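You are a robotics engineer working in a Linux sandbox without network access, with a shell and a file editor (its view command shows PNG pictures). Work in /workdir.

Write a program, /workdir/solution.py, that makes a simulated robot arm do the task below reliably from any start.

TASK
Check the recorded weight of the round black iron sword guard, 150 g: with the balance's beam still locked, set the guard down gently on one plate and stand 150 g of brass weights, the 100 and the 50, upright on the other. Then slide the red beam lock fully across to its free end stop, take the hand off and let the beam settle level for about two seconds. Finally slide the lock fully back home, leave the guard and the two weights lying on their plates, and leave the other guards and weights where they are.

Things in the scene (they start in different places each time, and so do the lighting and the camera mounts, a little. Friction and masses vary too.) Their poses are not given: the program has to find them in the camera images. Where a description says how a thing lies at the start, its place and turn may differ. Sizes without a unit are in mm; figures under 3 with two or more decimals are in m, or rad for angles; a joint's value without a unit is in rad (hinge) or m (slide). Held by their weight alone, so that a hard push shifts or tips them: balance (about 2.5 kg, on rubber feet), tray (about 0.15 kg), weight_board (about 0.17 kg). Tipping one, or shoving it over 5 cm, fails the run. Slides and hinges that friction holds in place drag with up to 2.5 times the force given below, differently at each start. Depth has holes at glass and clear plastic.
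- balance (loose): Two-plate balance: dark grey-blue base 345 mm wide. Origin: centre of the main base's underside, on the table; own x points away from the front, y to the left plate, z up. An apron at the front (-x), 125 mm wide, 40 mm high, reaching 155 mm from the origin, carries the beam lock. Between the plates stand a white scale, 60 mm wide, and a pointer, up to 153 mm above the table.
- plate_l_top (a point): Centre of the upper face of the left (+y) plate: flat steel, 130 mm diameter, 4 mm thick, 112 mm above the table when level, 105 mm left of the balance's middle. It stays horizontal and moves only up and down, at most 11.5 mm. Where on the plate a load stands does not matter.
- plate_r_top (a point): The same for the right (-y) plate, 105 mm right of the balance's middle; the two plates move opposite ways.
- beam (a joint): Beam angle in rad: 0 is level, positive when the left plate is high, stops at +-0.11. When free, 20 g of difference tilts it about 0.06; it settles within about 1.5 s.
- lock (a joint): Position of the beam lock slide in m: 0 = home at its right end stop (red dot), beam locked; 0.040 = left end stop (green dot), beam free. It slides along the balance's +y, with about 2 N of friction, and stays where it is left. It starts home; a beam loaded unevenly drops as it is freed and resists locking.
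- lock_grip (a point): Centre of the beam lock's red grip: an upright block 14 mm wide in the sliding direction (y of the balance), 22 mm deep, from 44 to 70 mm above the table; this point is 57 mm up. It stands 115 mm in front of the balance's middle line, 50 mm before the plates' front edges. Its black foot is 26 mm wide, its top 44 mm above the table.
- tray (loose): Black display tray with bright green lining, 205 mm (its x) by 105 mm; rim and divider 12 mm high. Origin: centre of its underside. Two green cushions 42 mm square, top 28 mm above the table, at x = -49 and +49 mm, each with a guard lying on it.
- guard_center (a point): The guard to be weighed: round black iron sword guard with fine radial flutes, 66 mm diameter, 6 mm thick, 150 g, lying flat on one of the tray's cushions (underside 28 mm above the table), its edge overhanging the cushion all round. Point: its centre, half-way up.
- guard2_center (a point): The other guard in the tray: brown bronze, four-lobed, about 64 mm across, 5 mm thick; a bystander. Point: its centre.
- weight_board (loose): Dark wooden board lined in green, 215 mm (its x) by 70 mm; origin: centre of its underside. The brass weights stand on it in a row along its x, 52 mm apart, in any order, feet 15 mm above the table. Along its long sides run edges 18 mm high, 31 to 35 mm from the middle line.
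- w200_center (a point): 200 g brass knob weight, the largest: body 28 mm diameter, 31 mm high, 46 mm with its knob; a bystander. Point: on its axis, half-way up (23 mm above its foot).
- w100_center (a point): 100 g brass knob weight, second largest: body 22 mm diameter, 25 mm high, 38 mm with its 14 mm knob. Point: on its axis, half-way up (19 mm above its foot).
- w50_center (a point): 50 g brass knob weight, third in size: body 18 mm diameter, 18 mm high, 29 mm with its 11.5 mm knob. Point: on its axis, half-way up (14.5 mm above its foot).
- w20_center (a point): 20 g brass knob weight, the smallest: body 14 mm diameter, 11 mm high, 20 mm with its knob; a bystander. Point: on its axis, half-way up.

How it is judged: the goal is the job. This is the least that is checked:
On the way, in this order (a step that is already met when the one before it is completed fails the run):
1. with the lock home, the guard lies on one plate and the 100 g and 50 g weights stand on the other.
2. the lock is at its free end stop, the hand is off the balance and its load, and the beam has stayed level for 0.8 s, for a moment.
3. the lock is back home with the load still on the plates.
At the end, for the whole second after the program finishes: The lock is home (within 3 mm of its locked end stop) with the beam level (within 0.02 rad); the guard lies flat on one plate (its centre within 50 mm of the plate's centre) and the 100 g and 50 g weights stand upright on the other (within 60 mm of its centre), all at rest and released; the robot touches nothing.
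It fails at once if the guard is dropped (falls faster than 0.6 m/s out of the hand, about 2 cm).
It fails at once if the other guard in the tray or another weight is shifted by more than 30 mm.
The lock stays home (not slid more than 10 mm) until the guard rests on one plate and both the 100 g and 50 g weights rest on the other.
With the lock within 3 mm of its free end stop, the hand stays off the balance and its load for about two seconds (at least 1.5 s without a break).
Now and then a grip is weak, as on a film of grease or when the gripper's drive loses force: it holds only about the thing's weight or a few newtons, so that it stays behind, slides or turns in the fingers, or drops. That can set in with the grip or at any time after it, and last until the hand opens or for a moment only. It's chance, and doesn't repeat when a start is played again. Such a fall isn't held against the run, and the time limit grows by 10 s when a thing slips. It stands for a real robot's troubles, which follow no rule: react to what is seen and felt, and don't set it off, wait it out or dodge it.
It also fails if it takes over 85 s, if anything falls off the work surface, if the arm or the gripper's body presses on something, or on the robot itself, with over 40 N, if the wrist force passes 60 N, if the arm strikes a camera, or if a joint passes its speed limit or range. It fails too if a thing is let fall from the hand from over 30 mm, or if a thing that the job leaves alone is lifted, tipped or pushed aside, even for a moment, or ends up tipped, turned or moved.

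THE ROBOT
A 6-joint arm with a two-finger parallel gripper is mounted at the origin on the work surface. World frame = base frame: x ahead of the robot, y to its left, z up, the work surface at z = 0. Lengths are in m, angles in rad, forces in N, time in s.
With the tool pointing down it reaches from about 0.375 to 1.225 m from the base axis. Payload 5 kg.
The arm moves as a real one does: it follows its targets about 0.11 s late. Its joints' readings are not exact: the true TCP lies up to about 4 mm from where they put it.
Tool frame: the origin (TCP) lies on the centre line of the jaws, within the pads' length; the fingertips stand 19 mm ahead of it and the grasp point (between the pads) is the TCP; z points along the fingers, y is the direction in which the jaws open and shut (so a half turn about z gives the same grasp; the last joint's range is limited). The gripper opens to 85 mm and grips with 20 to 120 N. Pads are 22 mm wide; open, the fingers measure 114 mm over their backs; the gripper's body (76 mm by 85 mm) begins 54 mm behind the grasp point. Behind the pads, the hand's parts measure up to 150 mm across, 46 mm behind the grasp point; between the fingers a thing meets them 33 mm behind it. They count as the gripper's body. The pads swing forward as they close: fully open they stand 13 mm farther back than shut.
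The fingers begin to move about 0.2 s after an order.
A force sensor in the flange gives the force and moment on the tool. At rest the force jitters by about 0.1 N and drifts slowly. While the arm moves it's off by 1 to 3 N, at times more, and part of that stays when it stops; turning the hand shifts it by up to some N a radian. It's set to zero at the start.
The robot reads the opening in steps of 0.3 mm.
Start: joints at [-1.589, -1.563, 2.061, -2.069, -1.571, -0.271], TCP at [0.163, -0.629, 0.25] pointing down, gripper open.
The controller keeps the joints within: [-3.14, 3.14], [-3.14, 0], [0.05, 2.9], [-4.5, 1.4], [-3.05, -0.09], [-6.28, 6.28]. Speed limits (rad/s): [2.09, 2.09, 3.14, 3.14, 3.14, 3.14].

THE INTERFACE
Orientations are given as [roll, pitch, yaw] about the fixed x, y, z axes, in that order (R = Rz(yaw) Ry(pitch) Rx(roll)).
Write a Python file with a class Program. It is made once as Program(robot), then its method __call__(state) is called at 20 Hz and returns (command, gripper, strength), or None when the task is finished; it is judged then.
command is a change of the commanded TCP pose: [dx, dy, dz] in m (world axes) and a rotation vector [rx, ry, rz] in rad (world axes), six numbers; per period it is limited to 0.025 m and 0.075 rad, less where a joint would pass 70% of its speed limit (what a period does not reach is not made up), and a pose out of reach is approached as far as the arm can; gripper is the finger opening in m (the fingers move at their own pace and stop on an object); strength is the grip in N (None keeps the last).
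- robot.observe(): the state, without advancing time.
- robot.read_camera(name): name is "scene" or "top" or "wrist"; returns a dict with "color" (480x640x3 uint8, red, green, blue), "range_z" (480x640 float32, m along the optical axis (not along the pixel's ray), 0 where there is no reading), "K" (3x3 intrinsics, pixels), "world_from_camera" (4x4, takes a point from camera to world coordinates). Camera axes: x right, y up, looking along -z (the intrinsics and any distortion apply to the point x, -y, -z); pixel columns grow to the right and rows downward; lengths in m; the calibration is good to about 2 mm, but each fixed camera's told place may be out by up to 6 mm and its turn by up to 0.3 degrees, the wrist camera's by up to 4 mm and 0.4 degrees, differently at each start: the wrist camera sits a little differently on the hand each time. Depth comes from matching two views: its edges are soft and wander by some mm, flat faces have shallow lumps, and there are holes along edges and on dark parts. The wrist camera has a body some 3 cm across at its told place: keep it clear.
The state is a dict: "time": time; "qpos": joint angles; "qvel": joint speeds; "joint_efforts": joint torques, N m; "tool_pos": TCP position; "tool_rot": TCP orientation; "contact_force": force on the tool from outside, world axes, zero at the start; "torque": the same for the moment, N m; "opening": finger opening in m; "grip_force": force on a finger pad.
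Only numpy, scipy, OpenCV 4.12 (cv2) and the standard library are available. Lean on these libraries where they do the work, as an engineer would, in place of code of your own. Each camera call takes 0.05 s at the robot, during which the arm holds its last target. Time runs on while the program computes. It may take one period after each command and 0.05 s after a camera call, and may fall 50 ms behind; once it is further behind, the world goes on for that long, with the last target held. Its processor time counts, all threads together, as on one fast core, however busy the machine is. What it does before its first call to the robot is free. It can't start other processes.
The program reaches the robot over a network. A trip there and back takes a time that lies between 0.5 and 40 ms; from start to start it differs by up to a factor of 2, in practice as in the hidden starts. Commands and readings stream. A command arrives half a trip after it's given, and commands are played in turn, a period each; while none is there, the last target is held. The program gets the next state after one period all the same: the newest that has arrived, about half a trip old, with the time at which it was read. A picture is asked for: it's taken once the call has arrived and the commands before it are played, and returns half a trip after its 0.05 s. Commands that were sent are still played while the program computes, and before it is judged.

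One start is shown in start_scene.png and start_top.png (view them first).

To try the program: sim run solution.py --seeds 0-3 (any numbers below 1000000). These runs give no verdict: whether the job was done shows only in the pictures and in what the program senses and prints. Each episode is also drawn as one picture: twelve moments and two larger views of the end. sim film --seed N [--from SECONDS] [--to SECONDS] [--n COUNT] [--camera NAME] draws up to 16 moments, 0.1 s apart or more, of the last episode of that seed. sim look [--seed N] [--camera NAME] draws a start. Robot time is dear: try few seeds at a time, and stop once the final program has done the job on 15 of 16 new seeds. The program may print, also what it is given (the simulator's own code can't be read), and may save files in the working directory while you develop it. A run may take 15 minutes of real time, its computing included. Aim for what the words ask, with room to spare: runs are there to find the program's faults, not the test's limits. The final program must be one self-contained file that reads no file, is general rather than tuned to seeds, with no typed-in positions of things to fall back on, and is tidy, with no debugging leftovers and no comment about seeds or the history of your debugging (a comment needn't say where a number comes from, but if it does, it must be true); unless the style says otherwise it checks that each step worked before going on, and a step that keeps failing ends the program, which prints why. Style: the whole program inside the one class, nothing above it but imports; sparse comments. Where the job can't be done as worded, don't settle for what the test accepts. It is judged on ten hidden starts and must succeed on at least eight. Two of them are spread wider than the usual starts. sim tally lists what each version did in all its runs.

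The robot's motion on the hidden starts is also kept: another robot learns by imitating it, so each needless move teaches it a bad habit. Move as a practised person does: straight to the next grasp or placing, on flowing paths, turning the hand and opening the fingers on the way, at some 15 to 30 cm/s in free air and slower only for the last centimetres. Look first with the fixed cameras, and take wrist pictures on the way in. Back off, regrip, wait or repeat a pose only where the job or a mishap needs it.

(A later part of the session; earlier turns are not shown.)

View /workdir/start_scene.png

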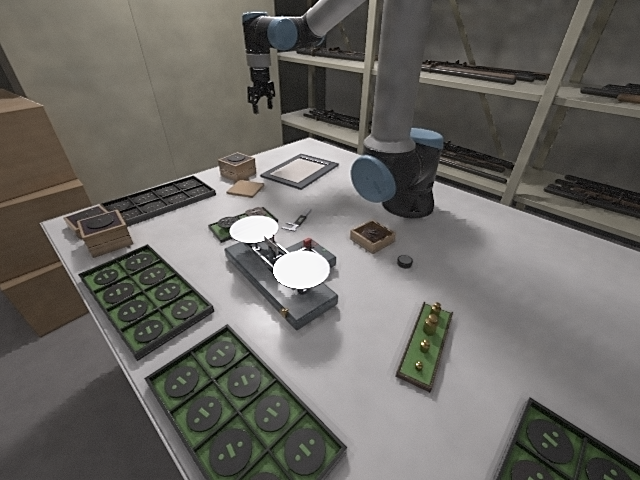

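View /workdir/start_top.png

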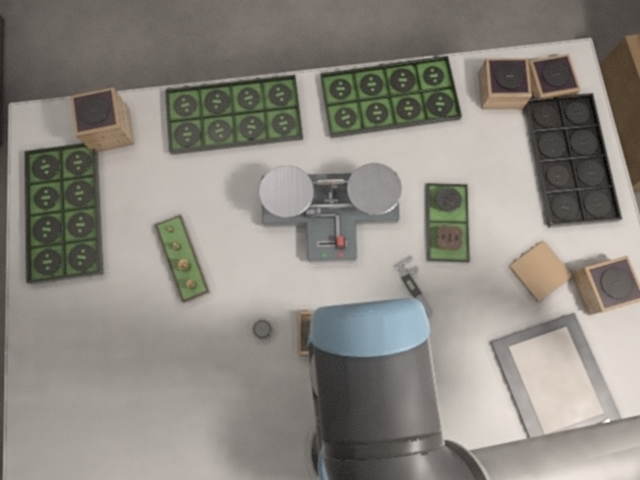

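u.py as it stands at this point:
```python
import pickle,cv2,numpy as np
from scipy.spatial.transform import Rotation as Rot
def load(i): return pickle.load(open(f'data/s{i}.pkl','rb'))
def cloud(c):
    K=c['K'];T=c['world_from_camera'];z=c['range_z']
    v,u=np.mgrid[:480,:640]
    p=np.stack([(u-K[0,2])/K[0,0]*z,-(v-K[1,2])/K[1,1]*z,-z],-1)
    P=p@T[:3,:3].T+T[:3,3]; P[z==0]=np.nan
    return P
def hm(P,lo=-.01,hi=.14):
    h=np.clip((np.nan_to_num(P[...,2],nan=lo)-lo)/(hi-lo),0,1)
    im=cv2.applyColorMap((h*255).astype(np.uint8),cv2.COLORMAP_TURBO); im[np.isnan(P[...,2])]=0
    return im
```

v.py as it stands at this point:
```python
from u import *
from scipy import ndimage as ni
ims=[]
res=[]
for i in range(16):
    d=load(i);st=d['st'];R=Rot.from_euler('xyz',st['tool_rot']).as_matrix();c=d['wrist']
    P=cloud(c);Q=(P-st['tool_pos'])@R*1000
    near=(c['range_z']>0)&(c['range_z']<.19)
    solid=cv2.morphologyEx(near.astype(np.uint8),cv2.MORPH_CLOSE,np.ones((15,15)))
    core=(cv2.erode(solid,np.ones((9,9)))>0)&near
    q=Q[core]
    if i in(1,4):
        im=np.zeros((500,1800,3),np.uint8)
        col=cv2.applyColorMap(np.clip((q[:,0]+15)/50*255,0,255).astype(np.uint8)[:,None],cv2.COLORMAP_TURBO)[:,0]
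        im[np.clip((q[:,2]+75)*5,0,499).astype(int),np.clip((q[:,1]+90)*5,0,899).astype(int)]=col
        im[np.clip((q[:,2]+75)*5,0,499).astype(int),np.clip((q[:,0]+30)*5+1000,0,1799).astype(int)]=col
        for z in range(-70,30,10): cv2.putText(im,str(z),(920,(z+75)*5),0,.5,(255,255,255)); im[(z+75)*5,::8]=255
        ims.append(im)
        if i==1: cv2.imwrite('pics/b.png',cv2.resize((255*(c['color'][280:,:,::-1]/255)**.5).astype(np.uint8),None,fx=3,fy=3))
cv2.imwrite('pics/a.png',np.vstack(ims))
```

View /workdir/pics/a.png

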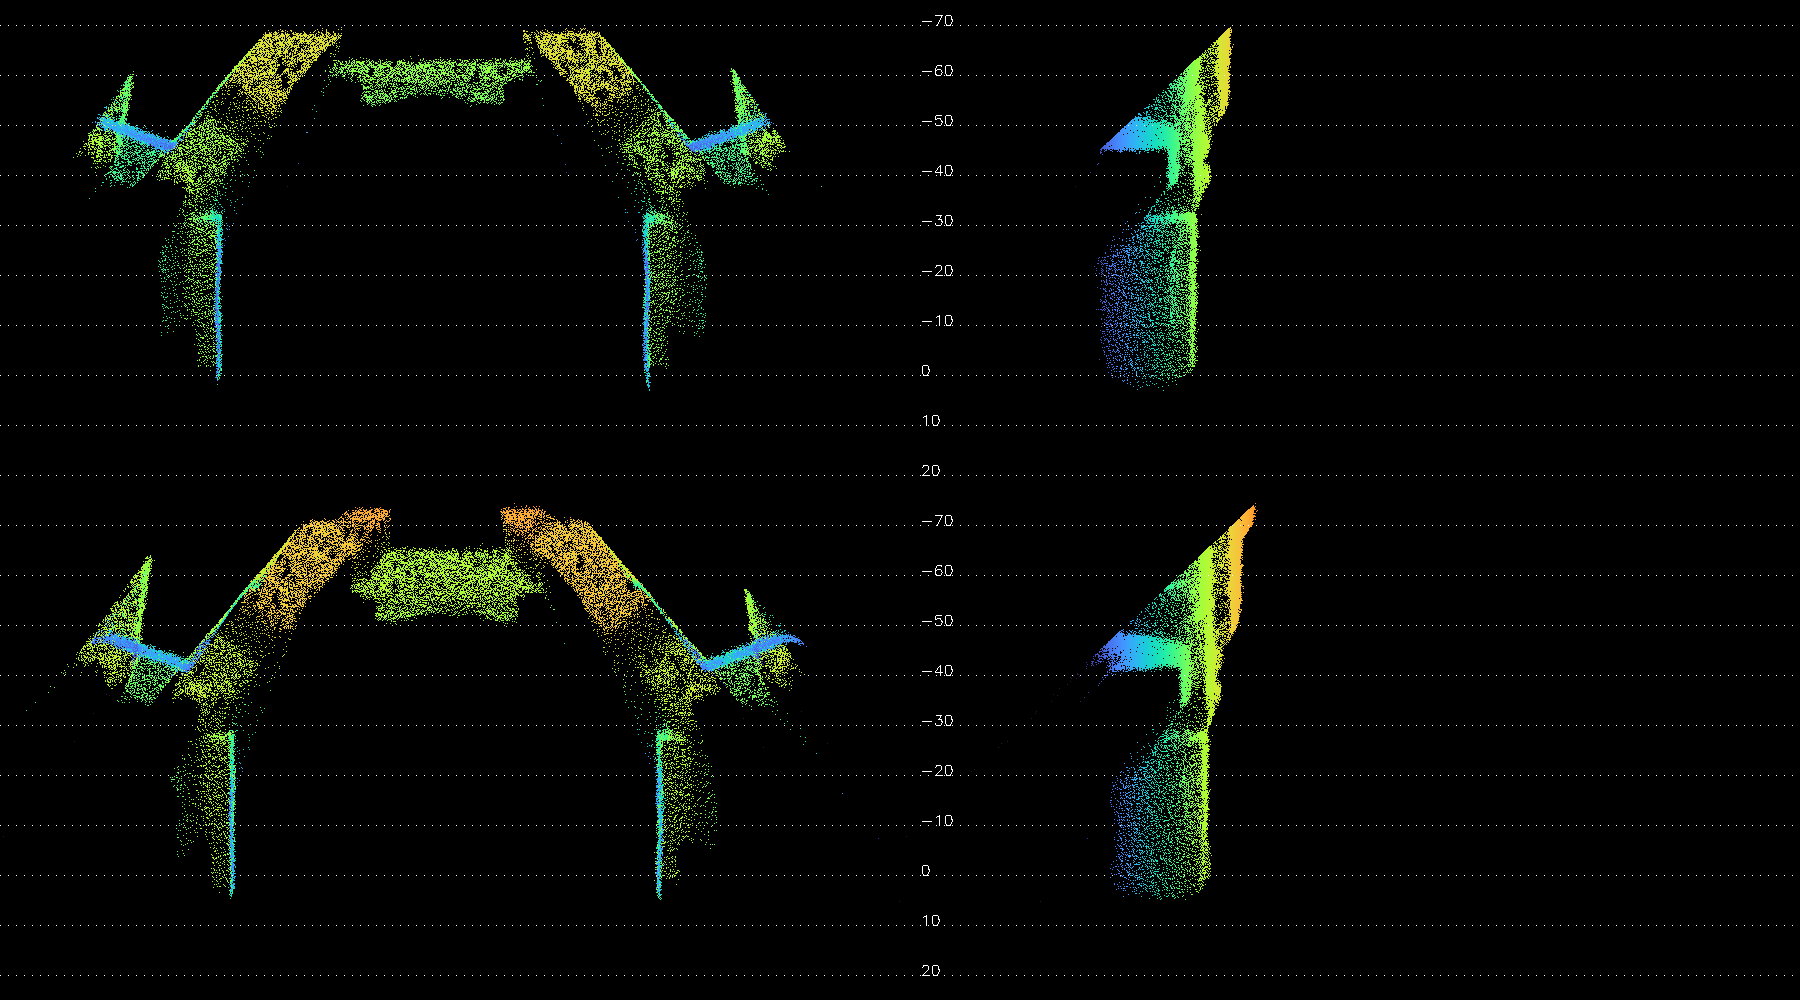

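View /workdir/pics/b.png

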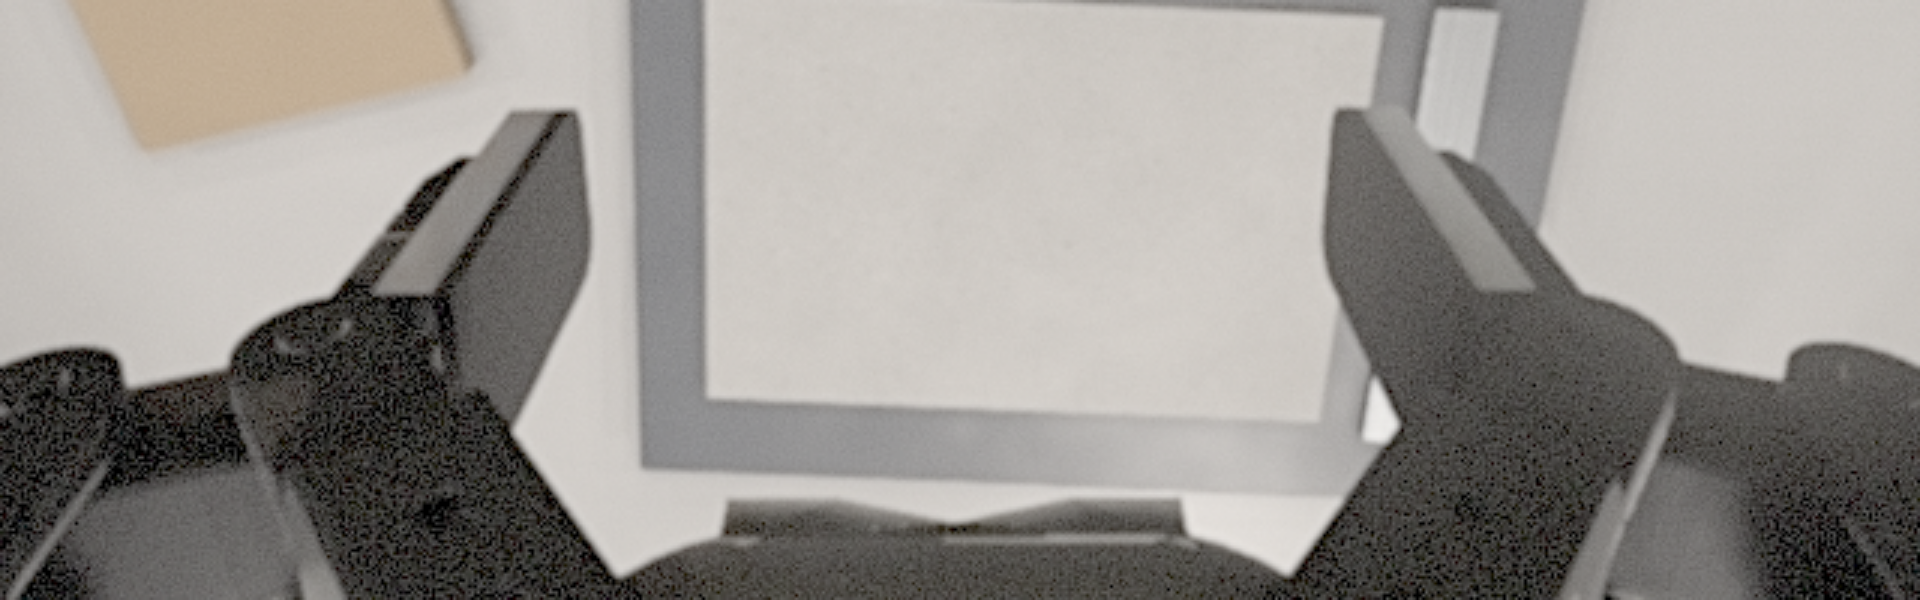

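```bash
cd /workdir; cat > v.py <<'E'
from u import *
A=[]
for i in range(16):
    d=load(i);st=d['st'];R=Rot.from_euler('xyz',st['tool_rot']).as_matrix();c=d['wrist']
    P=cloud(c);Q=(P-st['tool_pos'])@R*1000
    near=(c['range_z']>0)&(c['range_z']<.19)
    solid=cv2.morphologyEx(near.astype(np.uint8),cv2.MORPH_CLOSE,np.ones((15,15)))
    core=(cv2.erode(solid,np.ones((7,7)))>0)&near
    q0=Q[core]; o=np.zeros(3)
    for it in range(4):
        x,y,z=(q0-o).T
        pad=(z>-24)&(z<-4)
        f=pad&(abs(x)<5)&(abs(abs(y)-42.7)<6)
        yl,yr=np.median(y[f&(y>0)]),np.median(y[f&(y<0)])
        o[1]+=(yl+yr)/2
        x,y,z=(q0-o).T
        s=pad&(abs(y)>44.5)&(abs(y)<48)&(x>4)
        o[0]+=np.median(x[s])-11
        k=(abs(abs(y)-58)<3)&(abs(x+1)<4)&(abs(z+46)<8)
        zz=z+.33*(abs(y)-58)
        o[2]+=np.median(zz[k])+46
    # silhouette of tip
    K=c['K'];T=c['world_from_camera'];g=c['color'].astype(float).mean(-1)
    Rc=R.T@T[:3,:3];tc=R.T@(T[:3,3]-st['tool_pos'])*1000-o
    zs=np.arange(-4,16,.1)
    p=(np.stack([zs*0+11,zs*0+46,zs],1)-tc)@Rc
    u=K[0,2]+K[0,0]*p[:,0]/-p[:,2];v=K[1,2]-K[1,1]*p[:,1]/-p[:,2]
    from scipy import ndimage as ni
    pr=ni.gaussian_filter1d(ni.map_coordinates(g,[v,u],order=1),6,order=1)
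    tab=(abs(P[...,2])<.008)
    pl=np.linalg.lstsq(np.c_[P[tab][:,:2]-st['tool_pos'][:2],np.ones(tab.sum())],P[tab][:,2],rcond=None)[0]
    print(i,o.round(2),f.sum(),s.sum(),k.sum(),'gap',round(yl-yr,2),'dz lr',(np.median(zz[k&(y>0)])-np.median(zz[k&(y<0)])).round(2),'tip',zs[pr.argmax()].round(1),'table',round(pl[2]*1000+o[2],1),np.degrees(pl[:2]).round(2))
    A.append(o)
print(np.mean(A,0))
E
python3 v.py
```

```text
0 [-2.99  0.56 -2.22] 1260 864 1576 gap 85.47 dz lr 0.63 tip 12.9 table -2.8 [0.47 0.61]
1 [-2.37 -3.5  -1.6 ] 1466 844 1733 gap 85.64 dz lr 0.05 tip 4.9 table -2.8 [0.25 0.57]
2 [-3.4  -0.51 -1.27] 1341 800 1519 gap 85.04 dz lr -0.57 tip 8.8 table -0.6 [0.01 0.38]
3 [-0.33 -0.73 -2.99] 1578 829 1629 gap 85.54 dz lr 0.35 tip 10.6 table -2.1 [0.33 0.55]
4 [-0.01 -0.8   2.02] 1405 766 1497 gap 85.64 dz lr 0.05 tip 6.8 table -1.4 [0.12 1.04]
5 [1.71 0.21 0.87] 1271 781 1618 gap 85.88 dz lr -0.18 tip 8.7 table -2.3 [0.09 0.83]
6 [-1.04  0.37 -3.88] 1454 906 1577 gap 85.7 dz lr 0.3 tip 4.5 table -3.2 [0.28 0.57]
7 [-0.73 -2.11 -2.16] 1350 819 1492 gap 85.56 dz lr -0.05 tip 6.3 table -2.4 [0.07 0.62]
8 [-1.69 -2.4  -2.07] 1447 799 1573 gap 85.24 dz lr -0.62 tip 5.7 table -2.0 [-0.02  0.46]
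9 [-0.74  0.7  -2.38] 1515 820 1910 gap 85.33 dz lr -0.38 tip 11.6 table -1.7 [0.18 0.21]
10 [-3.13 -3.24  0.66] 1294 801 1811 gap 85.49 dz lr 0.38 tip 5.0 table -2.1 [0.31 0.63]
11 [-4.22  0.03  0.38] 1271 848 1312 gap 85.78 dz lr -0.97 tip 7.4 table -2.5 [-0.1   0.58]
12 [ 0.71 -1.05 -3.89] 1618 880 1895 gap 85.18 dz lr 0.19 tip 10.9 table -1.4 [0.35 0.5 ]
13 [-0.79  1.07 -2.97] 1343 897 1705 gap 85.34 dz lr -0.76 tip 12.1 table -2.2 [0.05 0.18]
14 [-2.36  0.14 -1.98] 1512 854 1524 gap 85.43 dz lr 0.2 tip 11.8 table -1.8 [0.36 0.4 ]
15 [ 0.23 -4.39 -3.88] 1613 869 1660 gap 85.29 dz lr 0.2 tip 5.4 table -1.7 [0.24 0.77]
[-1.32146711 -0.9774825  -1.70958637]
```

```bash
cd /workdir; sed -i 's/zs\*0+46/zs*0-46/' v.py; python3 v.py | awk '{for(i=1;i<=NF;i++) if($i=="tip") printf "%s ", $(i+1)}'; python3 -c "
from u import *
for i in range(4): d=load(i);print([d[n]['K'][[0,0,1],[0,2,2]].round(2) for n in ('top','scene','wrist')])"
```

```text
3.6 3.5 4.2 3.5 3.2 4.7 3.8 3.4 4.3 4.2 3.7 4.5 3.8 4.2 3.6 3.3 [array([552.22, 322.93, 239.18]), array([318.49, 321.81, 239.35]), array([416.14, 320.21, 239.06])]
[array([552.22, 322.93, 239.18]), array([318.49, 321.81, 239.35]), array([416.14, 320.21, 239.06])]
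[array([552.22, 322.93, 239.18]), array([318.49, 321.81, 239.35]), array([416.14, 320.21, 239.06])]
[array([552.22, 322.93, 239.18]), array([318.49, 321.81, 239.35]), array([416.14, 320.21, 239.06])]
```

```bash
cd /workdir; cat > core.py <<'E'
from collections import deque
from itertools import combinations
from types import SimpleNamespace

import cv2
import numpy as np
from scipy.spatial.transform import Rotation


class Program:
    DT = 0.05
    PLATE_Z = 0.112

    def __init__(self, robot):
        cv2.setNumThreads(1)
        self.robot = robot
        self.rows, self.cols = np.mgrid[:480, :640].astype(np.float32)
        self.mount = np.eye(4)
        self.blend = np.hanning(11)[1:-1] / np.hanning(11).sum()
        self.jaw, self.squeeze = 0.085, 30.0
        self.job = None

    def __call__(self, state):
        self.state = state
        if self.job is None:
            self.sent = np.r_[state["tool_pos"], state["tool_rot"][2], 0.0]
            self.halt()
            self.job = self.run()
        try:
            next(self.job)
        except StopIteration:
            return None
        self.trail.append(self.goal.copy())
        pose = self.blend @ np.array(self.trail)
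        turn = (self.attitude(pose) * self.attitude(self.sent).inv()).as_rotvec()
        command = np.r_[pose[:3] - self.sent[:3], turn]
        self.sent = pose
        return command, self.jaw, self.squeeze

    @staticmethod
    def attitude(pose):
        return Rotation.from_euler("xyz", [np.pi, pose[4], pose[3]])

    def halt(self):
        self.goal = self.sent.copy()
        self.trail = deque([self.sent.copy()] * len(self.blend), len(self.blend))

    def glide(self, pose, speed=0.28):
        start, step = self.goal.copy(), np.asarray(pose) - self.goal
        seconds = max(np.linalg.norm(step[:3]) / speed, np.abs(step[3:]).max() / 1.1)
        count = max(1, round(seconds / self.DT))
        for i in range(1, count + 1):
            self.goal = start + step * i / count
            yield

    def wait(self, seconds):
        for _ in range(round(seconds / self.DT)):
            yield

    def shoot(self, name):
        raw = self.robot.read_camera(name)
        pose = raw["world_from_camera"] @ self.mount if name == "wrist" else raw["world_from_camera"]
        K = raw["K"] @ np.diag([1.0, -1.0, -1.0])
        rays = pose[:3, :3] @ np.linalg.inv(K)
        depth = np.where(raw["range_z"] > 0, raw["range_z"], np.float32(np.nan))
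        a, b, c = rays[2].astype(np.float32)
        height = depth * (a * self.cols + b * self.rows + c) + np.float32(pose[2, 3])
        return SimpleNamespace(color=raw["color"], depth=depth, height=height, rays=rays,
                               eye=pose[:3, 3], pose=pose)

    def points(self, shot, mask):
        v, u = np.nonzero(mask & np.isfinite(shot.depth))
        return shot.eye + (np.c_[u, v, np.ones(len(u))] @ shot.rays.T) * shot.depth[v, u, None]

    def table_plane(self, shot):
        grid = np.zeros((480, 640), bool)
        grid[::8, ::8] = True
        p = self.points(shot, grid & (np.abs(shot.height) < 0.015))
        A = np.c_[p[:, :2], np.ones(len(p))]
        plane = np.array([0, 0, np.median(p[:, 2])])
        for band in (0.008, 0.005, 0.003, 0.003):
            flat = np.abs(A @ plane - p[:, 2]) < band
            plane = np.linalg.lstsq(A[flat], p[flat, 2], rcond=None)[0]
        return plane

    def calibrate_wrist(self):
        shot = self.shoot("wrist")
        tool = Rotation.from_euler("xyz", self.state["tool_rot"])
        plane = self.table_plane(shot)
        level = Rotation.from_rotvec([-plane[1], plane[0], 0])
        near = cv2.morphologyEx(np.uint8(shot.depth < 0.19), cv2.MORPH_CLOSE, np.ones((15, 15)))
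        hand = self.points(shot, cv2.erode(near, np.ones((7, 7))) > 0)
        hand = tool.inv().apply(level.apply(hand - shot.eye) + shot.eye - self.state["tool_pos"]) * 1000
        off = np.zeros(3)
        for _ in range(4):
            x, y, z = (hand - off).T
            pad = np.abs(z + 14) < 10
            face = pad & (np.abs(x) < 5) & (np.abs(np.abs(y) - 42.7) < 6)
            off[1] += (np.median(y[face & (y > 0)]) + np.median(y[face & (y < 0)])) / 2
            y = np.abs(hand[:, 1] - off[1])
            off[0] += np.median(x[pad & (y > 44.5) & (y < 48) & (x > 4)]) - 11
            link = (np.abs(y - 58) < 3) & (np.abs(x + 1) < 4) & (np.abs(z + 46) < 8)
            off[2] += np.median((z + 0.33 * (y - 58))[link]) + 46
        true = shot.pose.copy()
        true[:3, :3] = level.as_matrix() @ true[:3, :3]
        true[:3, 3] -= tool.apply(off / 1000)
        self.mount = np.linalg.inv(shot.pose) @ true
        return off, np.degrees(plane[:2])

    def plan_view(self, shot, z, centre, half, cell):
        """The picture redrawn from straight above, true to scale for things at height z."""
        corner = np.asarray(centre[:2]) - half
        grid = np.array([[cell, 0, corner[0]], [0, cell, corner[1]], [0, 0, z]])
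        grid[:, 2] -= shot.eye
        H, size = np.linalg.solve(shot.rays, grid), (round(2 * half / cell),) * 2
        color = cv2.warpPerspective(shot.color, H, size, flags=cv2.WARP_INVERSE_MAP | cv2.INTER_LINEAR)
        height = cv2.warpPerspective(shot.height, H, size, flags=cv2.WARP_INVERSE_MAP | cv2.INTER_NEAREST,
                                     borderValue=np.nan)
        return SimpleNamespace(color=color, height=height, corner=corner, cell=cell)

    def blobs(self, view, mask, close=0.0, trim=0.0):
        mask = np.uint8(mask)
        for op, size in ((cv2.MORPH_CLOSE, close), (cv2.MORPH_OPEN, trim)):
            if size:
                n = round(size / view.cell) | 1
                mask = cv2.morphologyEx(mask, op, cv2.getStructuringElement(cv2.MORPH_ELLIPSE, (n, n)))
        found = []
        for contour in cv2.findContours(mask, cv2.RETR_EXTERNAL, cv2.CHAIN_APPROX_NONE)[0]:
            m = cv2.moments(contour)
            if m["m00"] < 2:
                continue
            box = cv2.boxPoints(cv2.minAreaRect(contour)) * view.cell + view.corner
            short, long = sorted((box[1] - box[0], box[2] - box[1]), key=np.linalg.norm)
            found.append(SimpleNamespace(
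                xy=np.array([m["m10"], m["m01"]]) / m["m00"] * view.cell + view.corner,
                diameter=(2 * np.sqrt(m["m00"] / np.pi) + 1) * view.cell, middle=box.mean(0),
                length=np.linalg.norm(long) + view.cell, width=np.linalg.norm(short) + view.cell,
                axis=long / np.linalg.norm(long), outline=contour[:, 0] * view.cell + view.corner))
        return found

    @staticmethod
    def disc(view, xy, radius):
        mask = np.zeros(view.height.shape, np.uint8)
        u, v = np.round((xy[:2] - view.corner) / view.cell).astype(int)
        return cv2.circle(mask, (int(u), int(v)), round(radius / view.cell), 1, -1) > 0

    @staticmethod
    def tint(view, name):
        r, g, b = cv2.split(cv2.blur(view.color, (3, 3)).astype(np.float32))
        if name == "green":
            return (g - r > 0.08 * g + 2) & (g - b > 0.12 * g + 2)
        if name == "brass":
            return (r > 0.98 * g) & (r - b > 0.25 * r + 6) & (g > 0.6 * r)
        return (r - g > 0.3 * r + 6) & (r - b > 0.3 * r + 6)

    def overview(self, name):
        shot = self.shoot(name)
        plane = self.table_plane(shot)
        a, b, c = (plane[:2] @ shot.rays[:2]).astype(np.float32)
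        shot.height -= shot.depth * (a * self.cols + b * self.rows + c) + np.float32(plane @ [*shot.eye[:2], 1])
        return shot

    def find_balance(self, shot):
        view = self.plan_view(shot, self.PLATE_Z, (0.6, 0), 0.7, 0.0025)
        plates = [b for b in self.blobs(view, np.abs(view.height - self.PLATE_Z) < 0.012, 0.006, 0.06)
                  if abs(b.diameter - 0.128) < 0.02]
        for a, b in combinations(plates, 2):
            if abs(np.linalg.norm(a.xy - b.xy) - 0.21) < 0.015:
                left = (a.xy - b.xy) / np.linalg.norm(a.xy - b.xy)
                middle = (a.xy + b.xy) / 2
                ahead = np.array([left[1], -left[0]])
                ahead *= np.sign(ahead @ middle)
                return SimpleNamespace(xy=middle, ahead=ahead, left=np.array([-ahead[1], ahead[0]]))

    def find_holders(self, shot):
        view = self.plan_view(shot, 0.012, (0.6, 0), 0.7, 0.0025)
        lined = self.blobs(view, self.tint(view, "green"), 0.014, 0)
        self.dbg = view, lined
        lined = [b for b in lined if abs(b.length - 0.2) < 0.025]
        trays = [b for b in lined if abs(b.width - 0.097) < 0.015]
        boards = [b for b in lined if abs(b.width - 0.062) < 0.015]
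        return trays, boards
E
cat > v.py <<'E'
from u import *
from core import Program
import time
class Rb:
    def __init__(s,d): s.d=d
    def read_camera(s,n): return s.d[n]
ims=[]
for i in range(16):
    d=load(i);p=Program(Rb(d));p.state=d['st']
    t=time.process_time()
    o=p.calibrate_wrist(); sh=p.overview('top'); b=p.find_balance(sh); tr,bo=p.find_holders(sh)
    t=time.process_time()-t
    loc=lambda q:np.array([(q-b.xy)@b.ahead,(q-b.xy)@b.left]).round(3)
    print(i,round(t,3),o[0].round(1),b.xy.round(3),np.degrees(np.arctan2(*b.ahead[::-1])).round(1),[(loc(x.middle),round(x.length,3),round(x.width,3)) for x in tr+bo])
    s2=p.overview('scene'); b2=p.find_balance(s2); print('    scene',b2 and (b2.xy-b.xy).round(4))
    v,_=p.dbg; im=v.color[...,::-1].copy(); im[p.tint(v,'green')]=(0,255,0); im[p.tint(v,'brass')]=(0,255,255); im[p.tint(v,'red')]=(255,0,255)
    ims.append(cv2.resize(im[80:480,150:370],None,fx=1.1,fy=1.1))
cv2.imwrite('pics/a.png',np.vstack([np.hstack(ims[i*8:i*8+8]) for i in range(2)]))
E
python3 v.py | sed 's/np.float64//g; s/array//g'
```

View /workdir/pics/a.png

```text
0 0.057 [-2.2  1.6 -1.7] [0.569 0.027] -7.0 [(([-0.102, -0.371]), (0.199), (0.098)), (([0.029, 0.293]), (0.207), (0.063))]
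    scene [ 0.0006 -0.0037]
1 0.028 [-1.6 -2.8 -1. ] [0.537 0.068] 7.2 [(([ 0.012, -0.322]), (0.198), (0.098)), (([-0.121,  0.328]), (0.204), (0.062))]
    scene [ 0.0159 -0.0042]
2 0.026 [-2.7 -0.4 -0.8] [ 0.628 -0.01 ] -6.0 [(([-0.035, -0.344]), (0.198), (0.098)), (([-0.22 ,  0.255]), (0.203), (0.058))]
    scene [-0.0023  0.0028]
3 0.025 [ 0.5  0.1 -2.5] [0.555 0.004] 1.6 [(([ 0.015, -0.294]), (0.199), (0.098)), (([0.033, 0.252]), (0.198), (0.058))]
    scene [0.0071 0.0038]
4 0.025 [ 0.9 -0.1  2.6] [ 0.627 -0.036] -7.1 [(([-0.086, -0.305]), (0.197), (0.098)), (([-0.077,  0.262]), (0.203), (0.059))]
    scene [ 0.0019 -0.0072]
5 0.031 [2.3 0.6 1.2] [0.668 0.05 ] -4.2 [(([-0.192,  0.2  ]), (0.197), (0.099)), (([-0.088, -0.447]), (0.204), (0.061))]
    scene [ 0.0064 -0.0013]
6 0.029 [-0.2  1.1 -3.3] [0.619 0.078] -1.6 [(([-0.157,  0.335]), (0.195), (0.097)), (([-0.144, -0.442]), (0.198), (0.056))]
    scene [ 0.0063 -0.0012]
7 0.029 [ 0.3 -1.7 -1.5] [ 0.657 -0.059] -3.1 [(([-0.042, -0.307]), (0.198), (0.099)), (([-0.167,  0.421]), (0.202), (0.059))]
    scene [-0.0009 -0.0014]
8 0.029 [-1.  -2.3 -1.6] [0.637 0.033] 4.5 [(([-0.184,  0.332]), (0.197), (0.096)), (([-0.217, -0.38 ]), (0.204), (0.06))]
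    scene [0.01   0.0014]
9 0.027 [-0.6  1.1 -2.3] [0.642 0.02 ] 4.1 [(([-0.218,  0.269]), (0.198), (0.098)), (([-0.156, -0.385]), (0.205), (0.06))]
    scene [-0.0043 -0.0027]
10 0.029 [-2.5 -2.3  1.1] [0.608 0.067] -5.6 [(([-0.091, -0.333]), (0.196), (0.097)), (([-0.126,  0.257]), (0.201), (0.059))]
    scene [ 0.0089 -0.001 ]
11 0.026 [-3.4 -0.1  0.9] [ 0.575 -0.086] -7.5 [(([-0.195,  0.367]), (0.197), (0.098)), (([-0.054, -0.266]), (0.202), (0.06))]
    scene [ 0.0111 -0.0065]
12 0.026 [ 1.4 -0.2 -3.4] [0.64  0.061] -4.8 [(([-0.032, -0.271]), (0.198), (0.097)), (([-0.224,  0.351]), (0.204), (0.06))]
    scene [ 0.0054 -0.0036]
13 0.03 [-0.5  1.2 -2.8] [ 0.618 -0.091] -3.3 [(([-0.028, -0.303]), (0.195), (0.094))]
    scene [-0.008  -0.0087]
14 0.029 [-1.9  0.9 -1.7] [ 0.666 -0.085] 6.7 [(([-0.041,  0.364]), (0.198), (0.095)), (([-0.233, -0.223]), (0.202), (0.06))]
    scene [0.0035 0.002 ]
15 0.028 [ 1.5 -3.6 -3. ] [0.584 0.073] -6.9 [(([-0.137,  0.322]), (0.195), (0.095))]
    scene [0.0036 0.0049]
```

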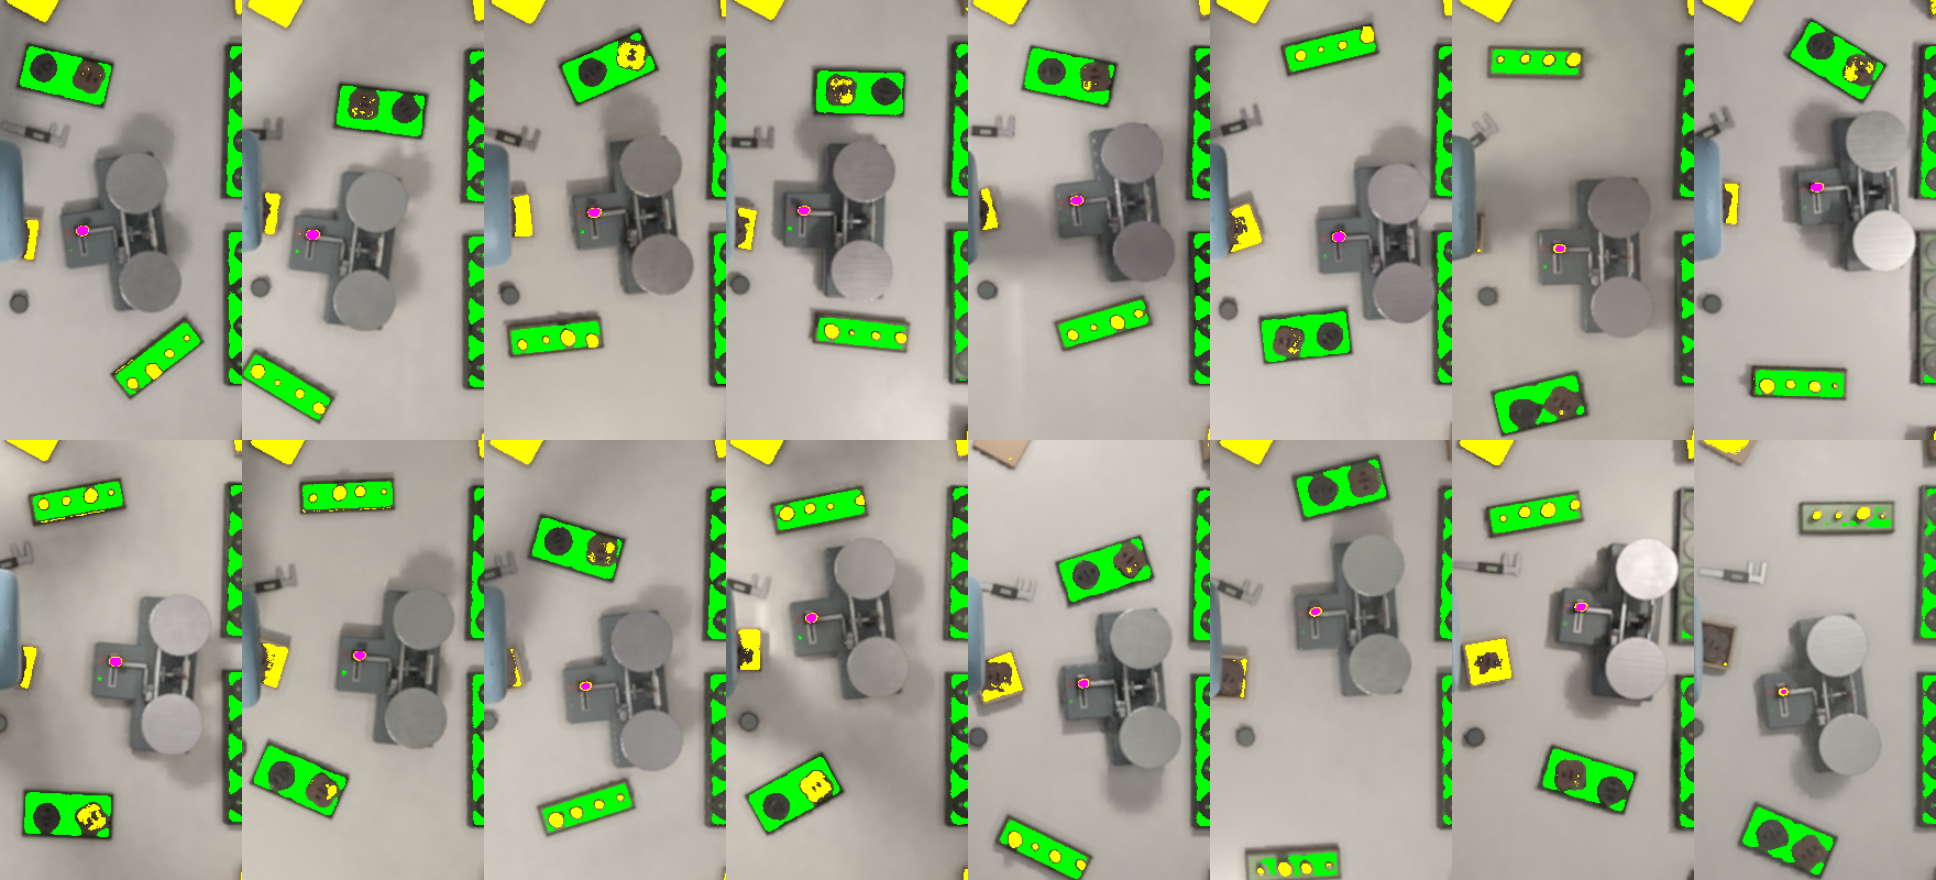

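```bash
cd /workdir; cat > v.py <<'E'
from u import *
ims=[]
for i in (13,15,7,2,6,14):
    d=load(i);c=d['top']['color'][40:340]
    lab=cv2.cvtColor(cv2.GaussianBlur(c,(3,3),0),cv2.COLOR_RGB2Lab).astype(np.float32)
    m=np.median(lab.reshape(-1,3),0);print(i,m)
    f=lambda a:cv2.applyColorMap(np.clip(a,0,255).astype(np.uint8),cv2.COLORMAP_TURBO)
    ims.append(np.hstack([c[...,::-1],f((lab[...,1]-m[1])*6+128),f((lab[...,2]-m[2])*6+64)]))
cv2.imwrite('pics/a.png',np.vstack(ims))
E
python3 v.py
```

View /workdir/pics/a.png

```text
13 [156. 129. 133.]
15 [160. 128. 133.]
7 [160. 129. 132.]
2 [150. 129. 134.]
6 [139. 129. 134.]
14 [159. 129. 134.]
```

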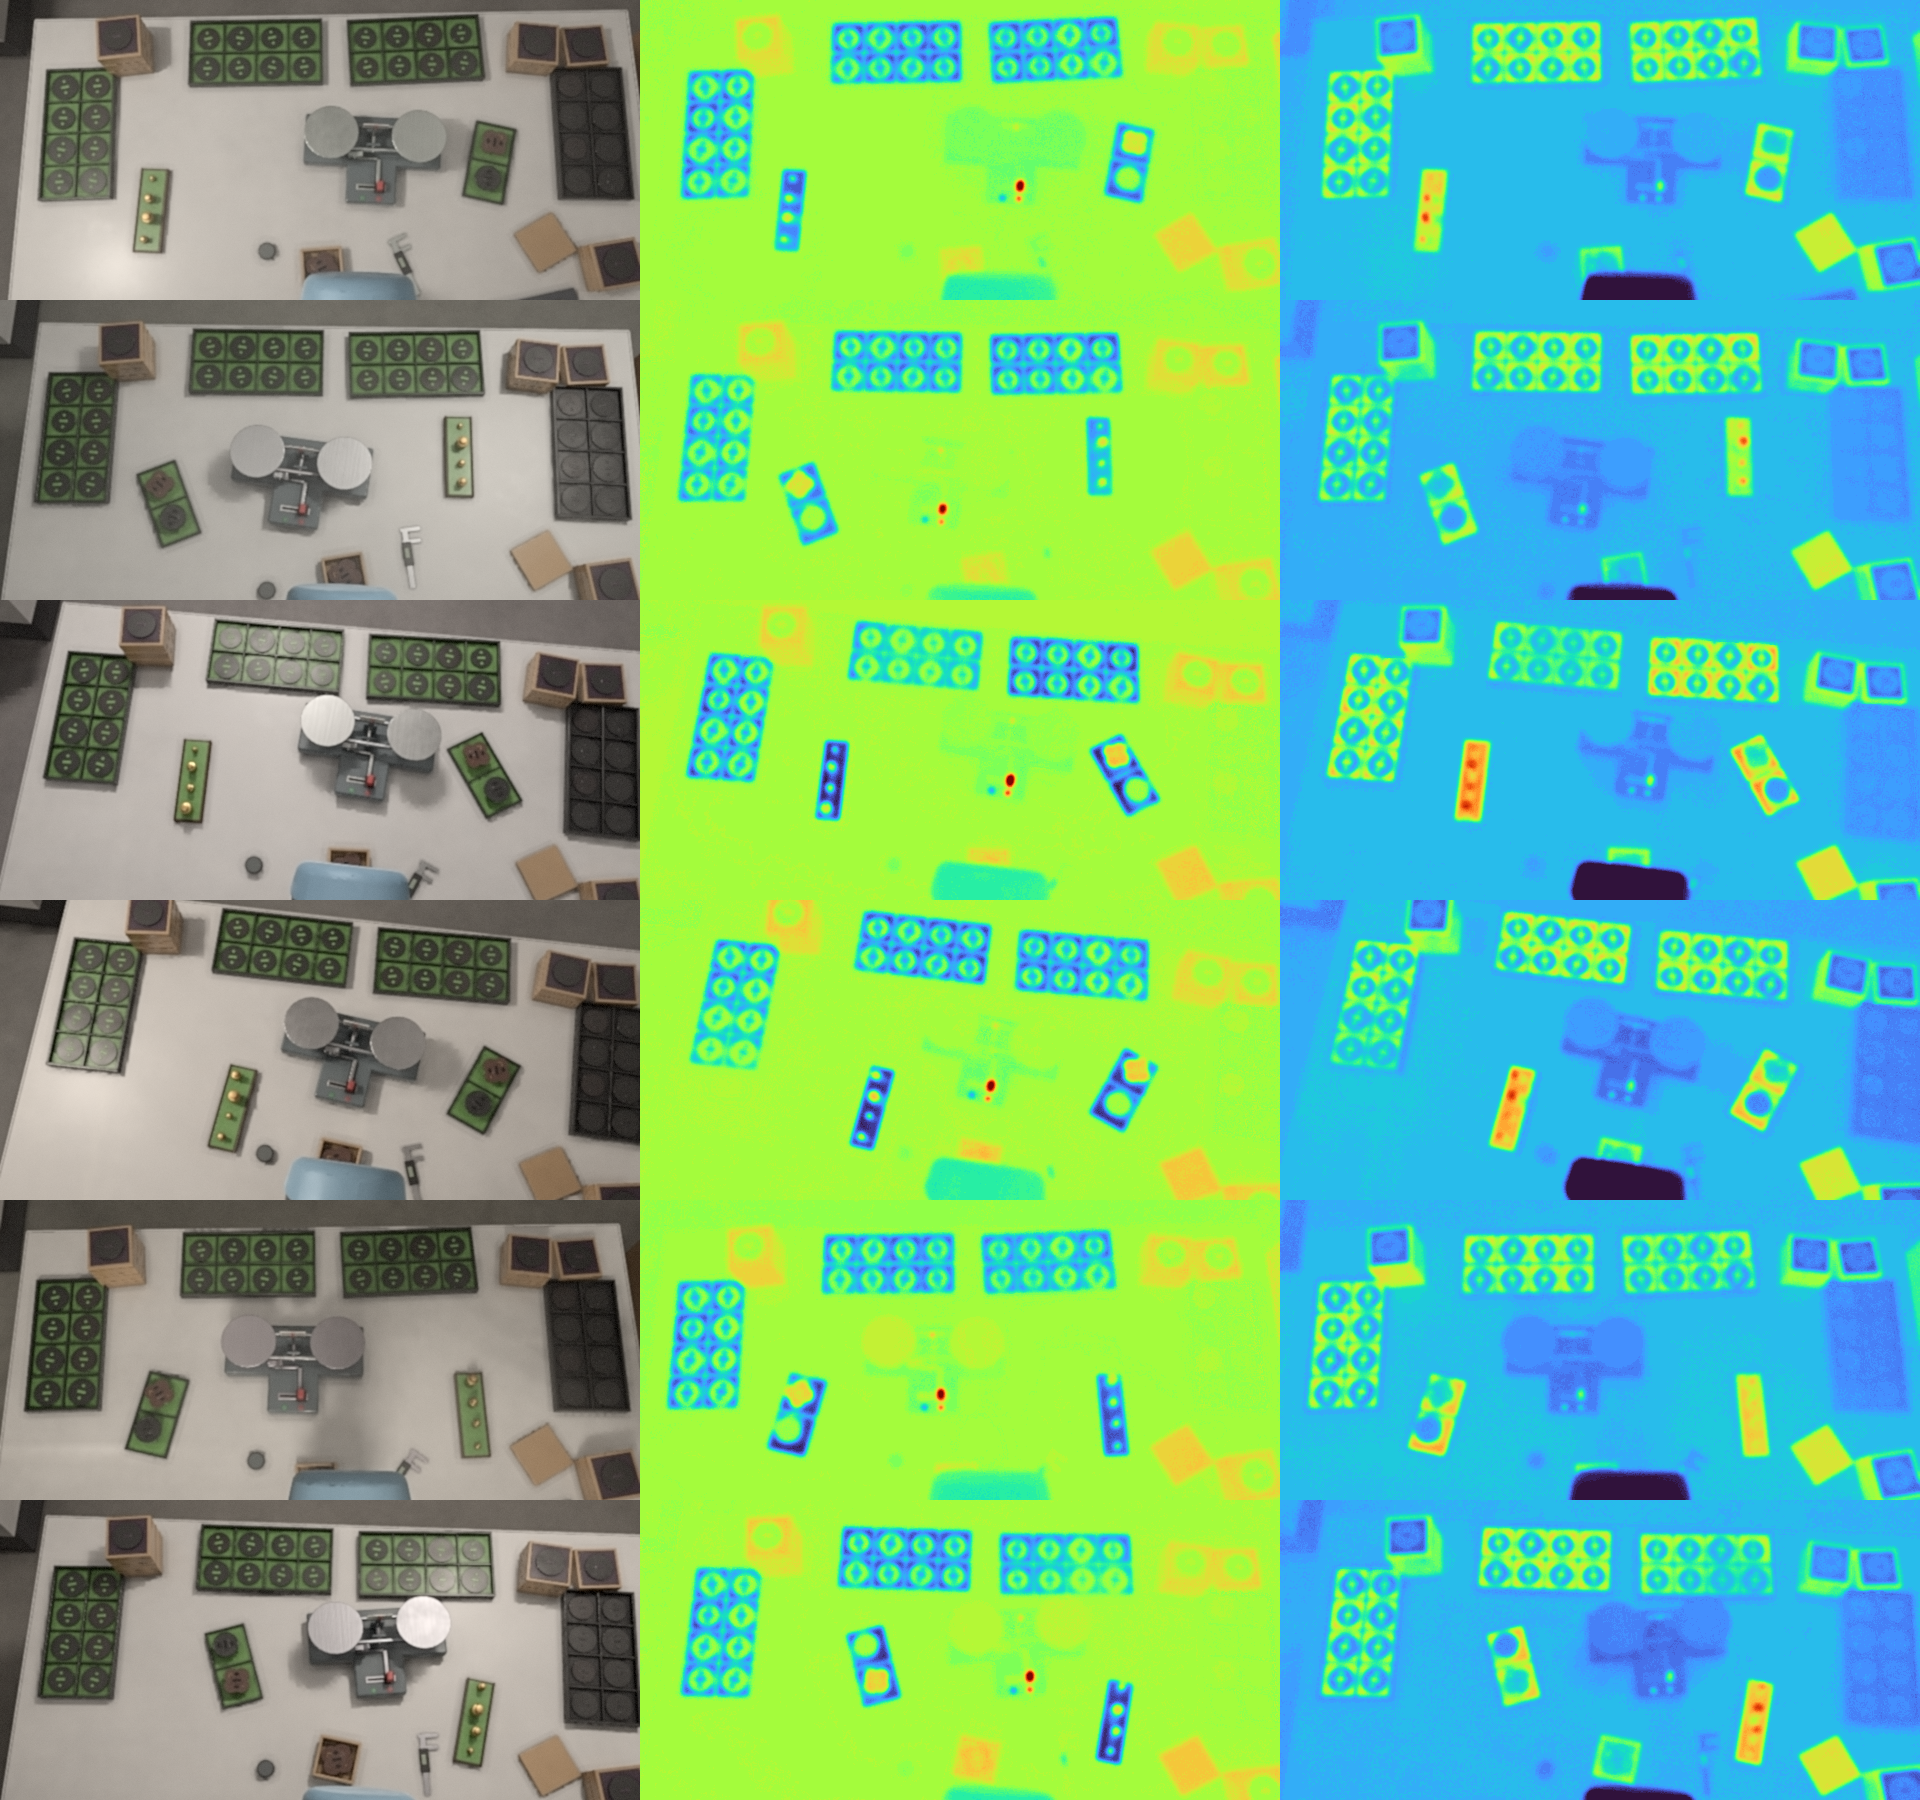

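```bash
cd /workdir; python3 - <<'E'
s=open('core.py').read()
a=s.index('    @staticmethod\n    def tint'); b=s.index('    def overview')
s=s[:a]+s[b:]
s=s.replace("        return SimpleNamespace(color=color, height=height, corner=corner, cell=cell)",
"""        light, red, yellow = cv2.split(cv2.blur(cv2.cvtColor(color, cv2.COLOR_RGB2Lab).astype(np.float32), (3, 3)))
        return SimpleNamespace(light=light, red=red - 128, yellow=yellow - 128, height=height,
                               corner=corner, cell=cell)""")
s=s[:s.index('    def find_holders')]+'''    def find_holder(self, view, width):
        for level in (6, 9, 4):
            for b in self.blobs(view, (view.red < -level) & (view.yellow > 2), 0.012):
                if abs(b.length - 0.2) < 0.022 and abs(b.width - width) < 0.014:
                    return b

    def survey(self):
        shot = self.overview("top")
        self.balance = self.find_balance(shot)
        view = self.plan_view(shot, 0.012, (0.6, 0), 0.75, 0.0025)
        tray, board = self.find_holder(view, 0.098), self.find_holder(view, 0.063)
        view = self.plan_view(shot, 0.032, tray.middle, 0.12, 0.002)
        seats = [tray.middle + s * tray.axis for s in (-0.049, 0.049)]
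        red = [view.red[self.disc(view, xy, 0.02)].mean() for xy in seats]
        view = self.plan_view(shot, 0.03, board.middle, 0.12, 0.002)
        slots = [board.middle + s * board.axis for s in (-0.078, -0.026, 0.026, 0.078)]
        lining = np.percentile(view.red[self.disc(view, board.middle, 0.025)], 25)
        size = [np.clip(1 - view.red[self.disc(view, xy, 0.02)] / lining, 0.2, 1).mean() for xy in slots]
        tall = [np.nanpercentile(view.height[self.disc(view, xy, 0.02)], 90) for xy in slots]
        self.tray, self.board, self.guard = tray, board, seats[np.argmin(red)]
        self.slots = [slots[i] for i in np.argsort(size)]
        return red, size, tall
'''
open('core.py','w').write(s)
E
cat > v.py <<'E'
from u import *
from core import Program
class Rb:
    def __init__(s,d): s.d=d
    def read_camera(s,n): return s.d[n]
for i in range(16):
    d=load(i);p=Program(Rb(d));p.state=d['st']
    red,size,tall=p.survey();b=p.balance
    o=np.argsort(size)
    dist=lambda q:round(1000*(min(np.linalg.norm(q-b.xy-s*.105*b.left) for s in (1,-1))-.065))
    print(i,np.round(red,1),o,np.round(size,2)[o],np.round(tall,3)[o],[(round(x.length,3),round(x.width,3)) for x in (p.tray,p.board)],dist(p.guard),dist(p.slots[1]),dist(p.slots[2]))
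E
python3 v.py | sed 's/np.float64//g; s/array//g'
cat > ex_tail.py <<'E'

import pickle,time
Base=Program
class Program(Base):
    def __call__(s,st):
        r=Base.__call__(s,st)
        s.__dict__.setdefault('log',[]).append(np.r_[st['time'],s.sent,st['tool_pos'],st['contact_force'],st['opening'],st['grip_force'],s.jaw])
        if r is None: pickle.dump((np.array(s.log),s.pics,s.mount,vars(s.balance),s.guard,s.slots),open('data/ex.pkl','wb'))
        return r
    def snap(s,tag,cam='wrist'):
        s.pics[tag]=(s.robot.read_camera(cam),s.state)
    def touch(s,z,tag):
        yield from s.wait(.6)
        f0=s.state['contact_force'][2]
        g=s.goal.copy();g[2]=z
        for _ in s.glide(g,.006):
            if s.state['contact_force'][2]-f0>4: break
            yield
        print(tag,s.state['time'],s.state['tool_pos'],s.sent,s.state['contact_force'],s.state['opening'])
        s.halt(); yield from s.wait(.6)
        print('   ',s.state['tool_pos'],s.state['contact_force'])
    def run(s):
        s.pics={}
        print(s.calibrate_wrist()); s.survey(); b=s.balance
        yaw=lambda a:np.arctan(a[1]/a[0])
        for tag,xy,y,z,j in (('guard',s.guard,yaw(s.tray.axis),.075,.085),('w100',s.slots[2],yaw(s.board.axis),.095,.045),('lock',b.xy-.115*b.ahead-.02*b.left,yaw(b.ahead),.115,.03)):
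            yield from s.glide([*xy,.2,y,0]); s.jaw=j
            yield from s.glide([*xy,z,y,0],.2)
            s.snap(tag+'_m'); 
            yield from s.wait(.8); s.snap(tag)
            yield from s.glide([*xy,.2,y,0])
        xy=b.xy-.105*b.left;y=yaw(b.ahead); s.jaw=.066
        yield from s.glide([*xy,.2,y,0]); yield from s.wait(.8); s.snap('plate'); s.snap('scene','scene')
        for j in (.066,.02):
            s.jaw=j
            yield from s.glide([*xy,.137,y,0]); yield from s.wait(.8); s.snap('plate%g'%j)
            yield from s.touch(.115,'touch%g'%j)
        yield from s.glide([*xy,.2,y,0]); yield from s.wait(.6)
E
cat core.py ex_tail.py > ex.py; sim run ex.py --seeds 3-3
```

```text
0 [0.2 5.3] [3 2 0 1] [0.26 0.34 0.44 0.61] [0.02  0.029 0.039 0.053] [((0.2), (0.099)), ((0.211), (0.067))] 254 117 166
1 [5.4 0.4] [1 2 3 0] [0.27 0.39 0.56 0.7 ] [0.026 0.034 0.039 0.054] [((0.2), (0.1)), ((0.211), (0.067))] 160 188 194
2 [0.7 6.2] [1 0 3 2] [0.28 0.39 0.52 0.71] [0.02  0.032 0.037 0.054] [((0.2), (0.1)), ((0.21), (0.064))] 174 268 141
3 [5.9 0.3] [1 2 3 0] [0.26 0.36 0.56 0.67] [0.021 0.029 0.037 0.05 ] [((0.201), (0.101)), ((0.208), (0.065))] 134 95 124
4 [0.7 5.7] [1 3 0 2] [0.27 0.4  0.45 0.66] [0.024 0.028 0.038 0.054] [((0.2), (0.1)), ((0.209), (0.065))] 188 79 165
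5 [6.2 0.7] [1 2 0 3] [0.27 0.36 0.47 0.69] [0.022 0.032 0.038 0.052] [((0.201), (0.102)), ((0.21), (0.066))] 106 287 303
6 [0.1 5.2] [0 1 2 3] [0.28 0.36 0.47 0.68] [0.025 0.031 0.039 0.055] [((0.2), (0.1)), ((0.207), (0.063))] 249 314 292
7 [0.7 6.6] [3 1 2 0] [0.28 0.36 0.46 0.66] [0.022 0.03  0.037 0.052] [((0.2), (0.101)), ((0.209), (0.065))] 179 303 283
8 [0.4 5.7] [3 1 0 2] [0.26 0.34 0.42 0.66] [0.021 0.027 0.042 0.054] [((0.2), (0.098)), ((0.21), (0.064))] 261 297 323
9 [0.5 5.8] [3 0 2 1] [0.25 0.32 0.44 0.62] [0.022 0.03  0.044 0.052] [((0.201), (0.101)), ((0.211), (0.064))] 238 293 247
10 [0.3 5.9] [3 2 1 0] [0.29 0.38 0.51 0.71] [0.022 0.029 0.037 0.054] [((0.199), (0.099)), ((0.21), (0.066))] 217 113 154
11 [0.8 6.6] [2 3 1 0] [0.27 0.39 0.46 0.66] [0.022 0.029 0.039 0.052] [((0.2), (0.102)), ((0.208), (0.065))] 305 103 113
12 [0.6 6.2] [1 3 2 0] [0.28 0.42 0.49 0.66] [0.025 0.033 0.04  0.054] [((0.2), (0.101)), ((0.208), (0.064))] 109 262 264
13 [0.4 4.1] [3 0 2 1] [0.25 0.42 0.46 0.68] [0.025 0.031 0.04  0.055] [((0.199), (0.098)), ((0.207), (0.063))] 138 448 405
14 [5.8 0.7] [0 3 1 2] [0.26 0.4  0.44 0.64] [0.022 0.027 0.039 0.052] [((0.2), (0.099)), ((0.209), (0.065))] 202 145 214
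15 [-0.2  3.3] [3 1 0 2] [0.24 0.35 0.5  0.64] [0.02  0.027 0.04  0.048] [((0.199), (0.098)), ((0.205), (0.06))] 198 232 232
seed 3: ran (24.08 s, 0.09 s of it while the program computed)
  peaks (forces smoothed over 0.04 s; joint_speed as a share of its limit): {'wrist_N': 6.33, 'joint_speed': 0.28}
  printed:
    (array([ 0.47175976,  0.22251927, -2.54163376]), array([0.32887034, 0.53814304]))
    touch0.066 17.3417 [ 0.55854359 -0.10222515  0.12141583] [ 0.55850131 -0.10220329  0.12042466  0.03037259  0.        ] [-4.51884377  1.02108573  4.32657693] 0.066096
        [ 0.55856242 -0.10221789  0.12059075] [-5.36854887  1.25496181  5.80752435]
    touch0.02 21.2917 [ 0.55852945 -0.10221728  0.1283265 ] [ 0.55850131 -0.10220329  0.12735616  0.03037259  0.        ] [-4.61771613  0.49353174  3.70971847] 0.020128
        [ 0.55854648 -0.10222331  0.12751001] [-4.72303614  0.73311106  5.09323495]
seed 3 drawn, picture: /workdir/pics/film_17_3.png
1 run
```

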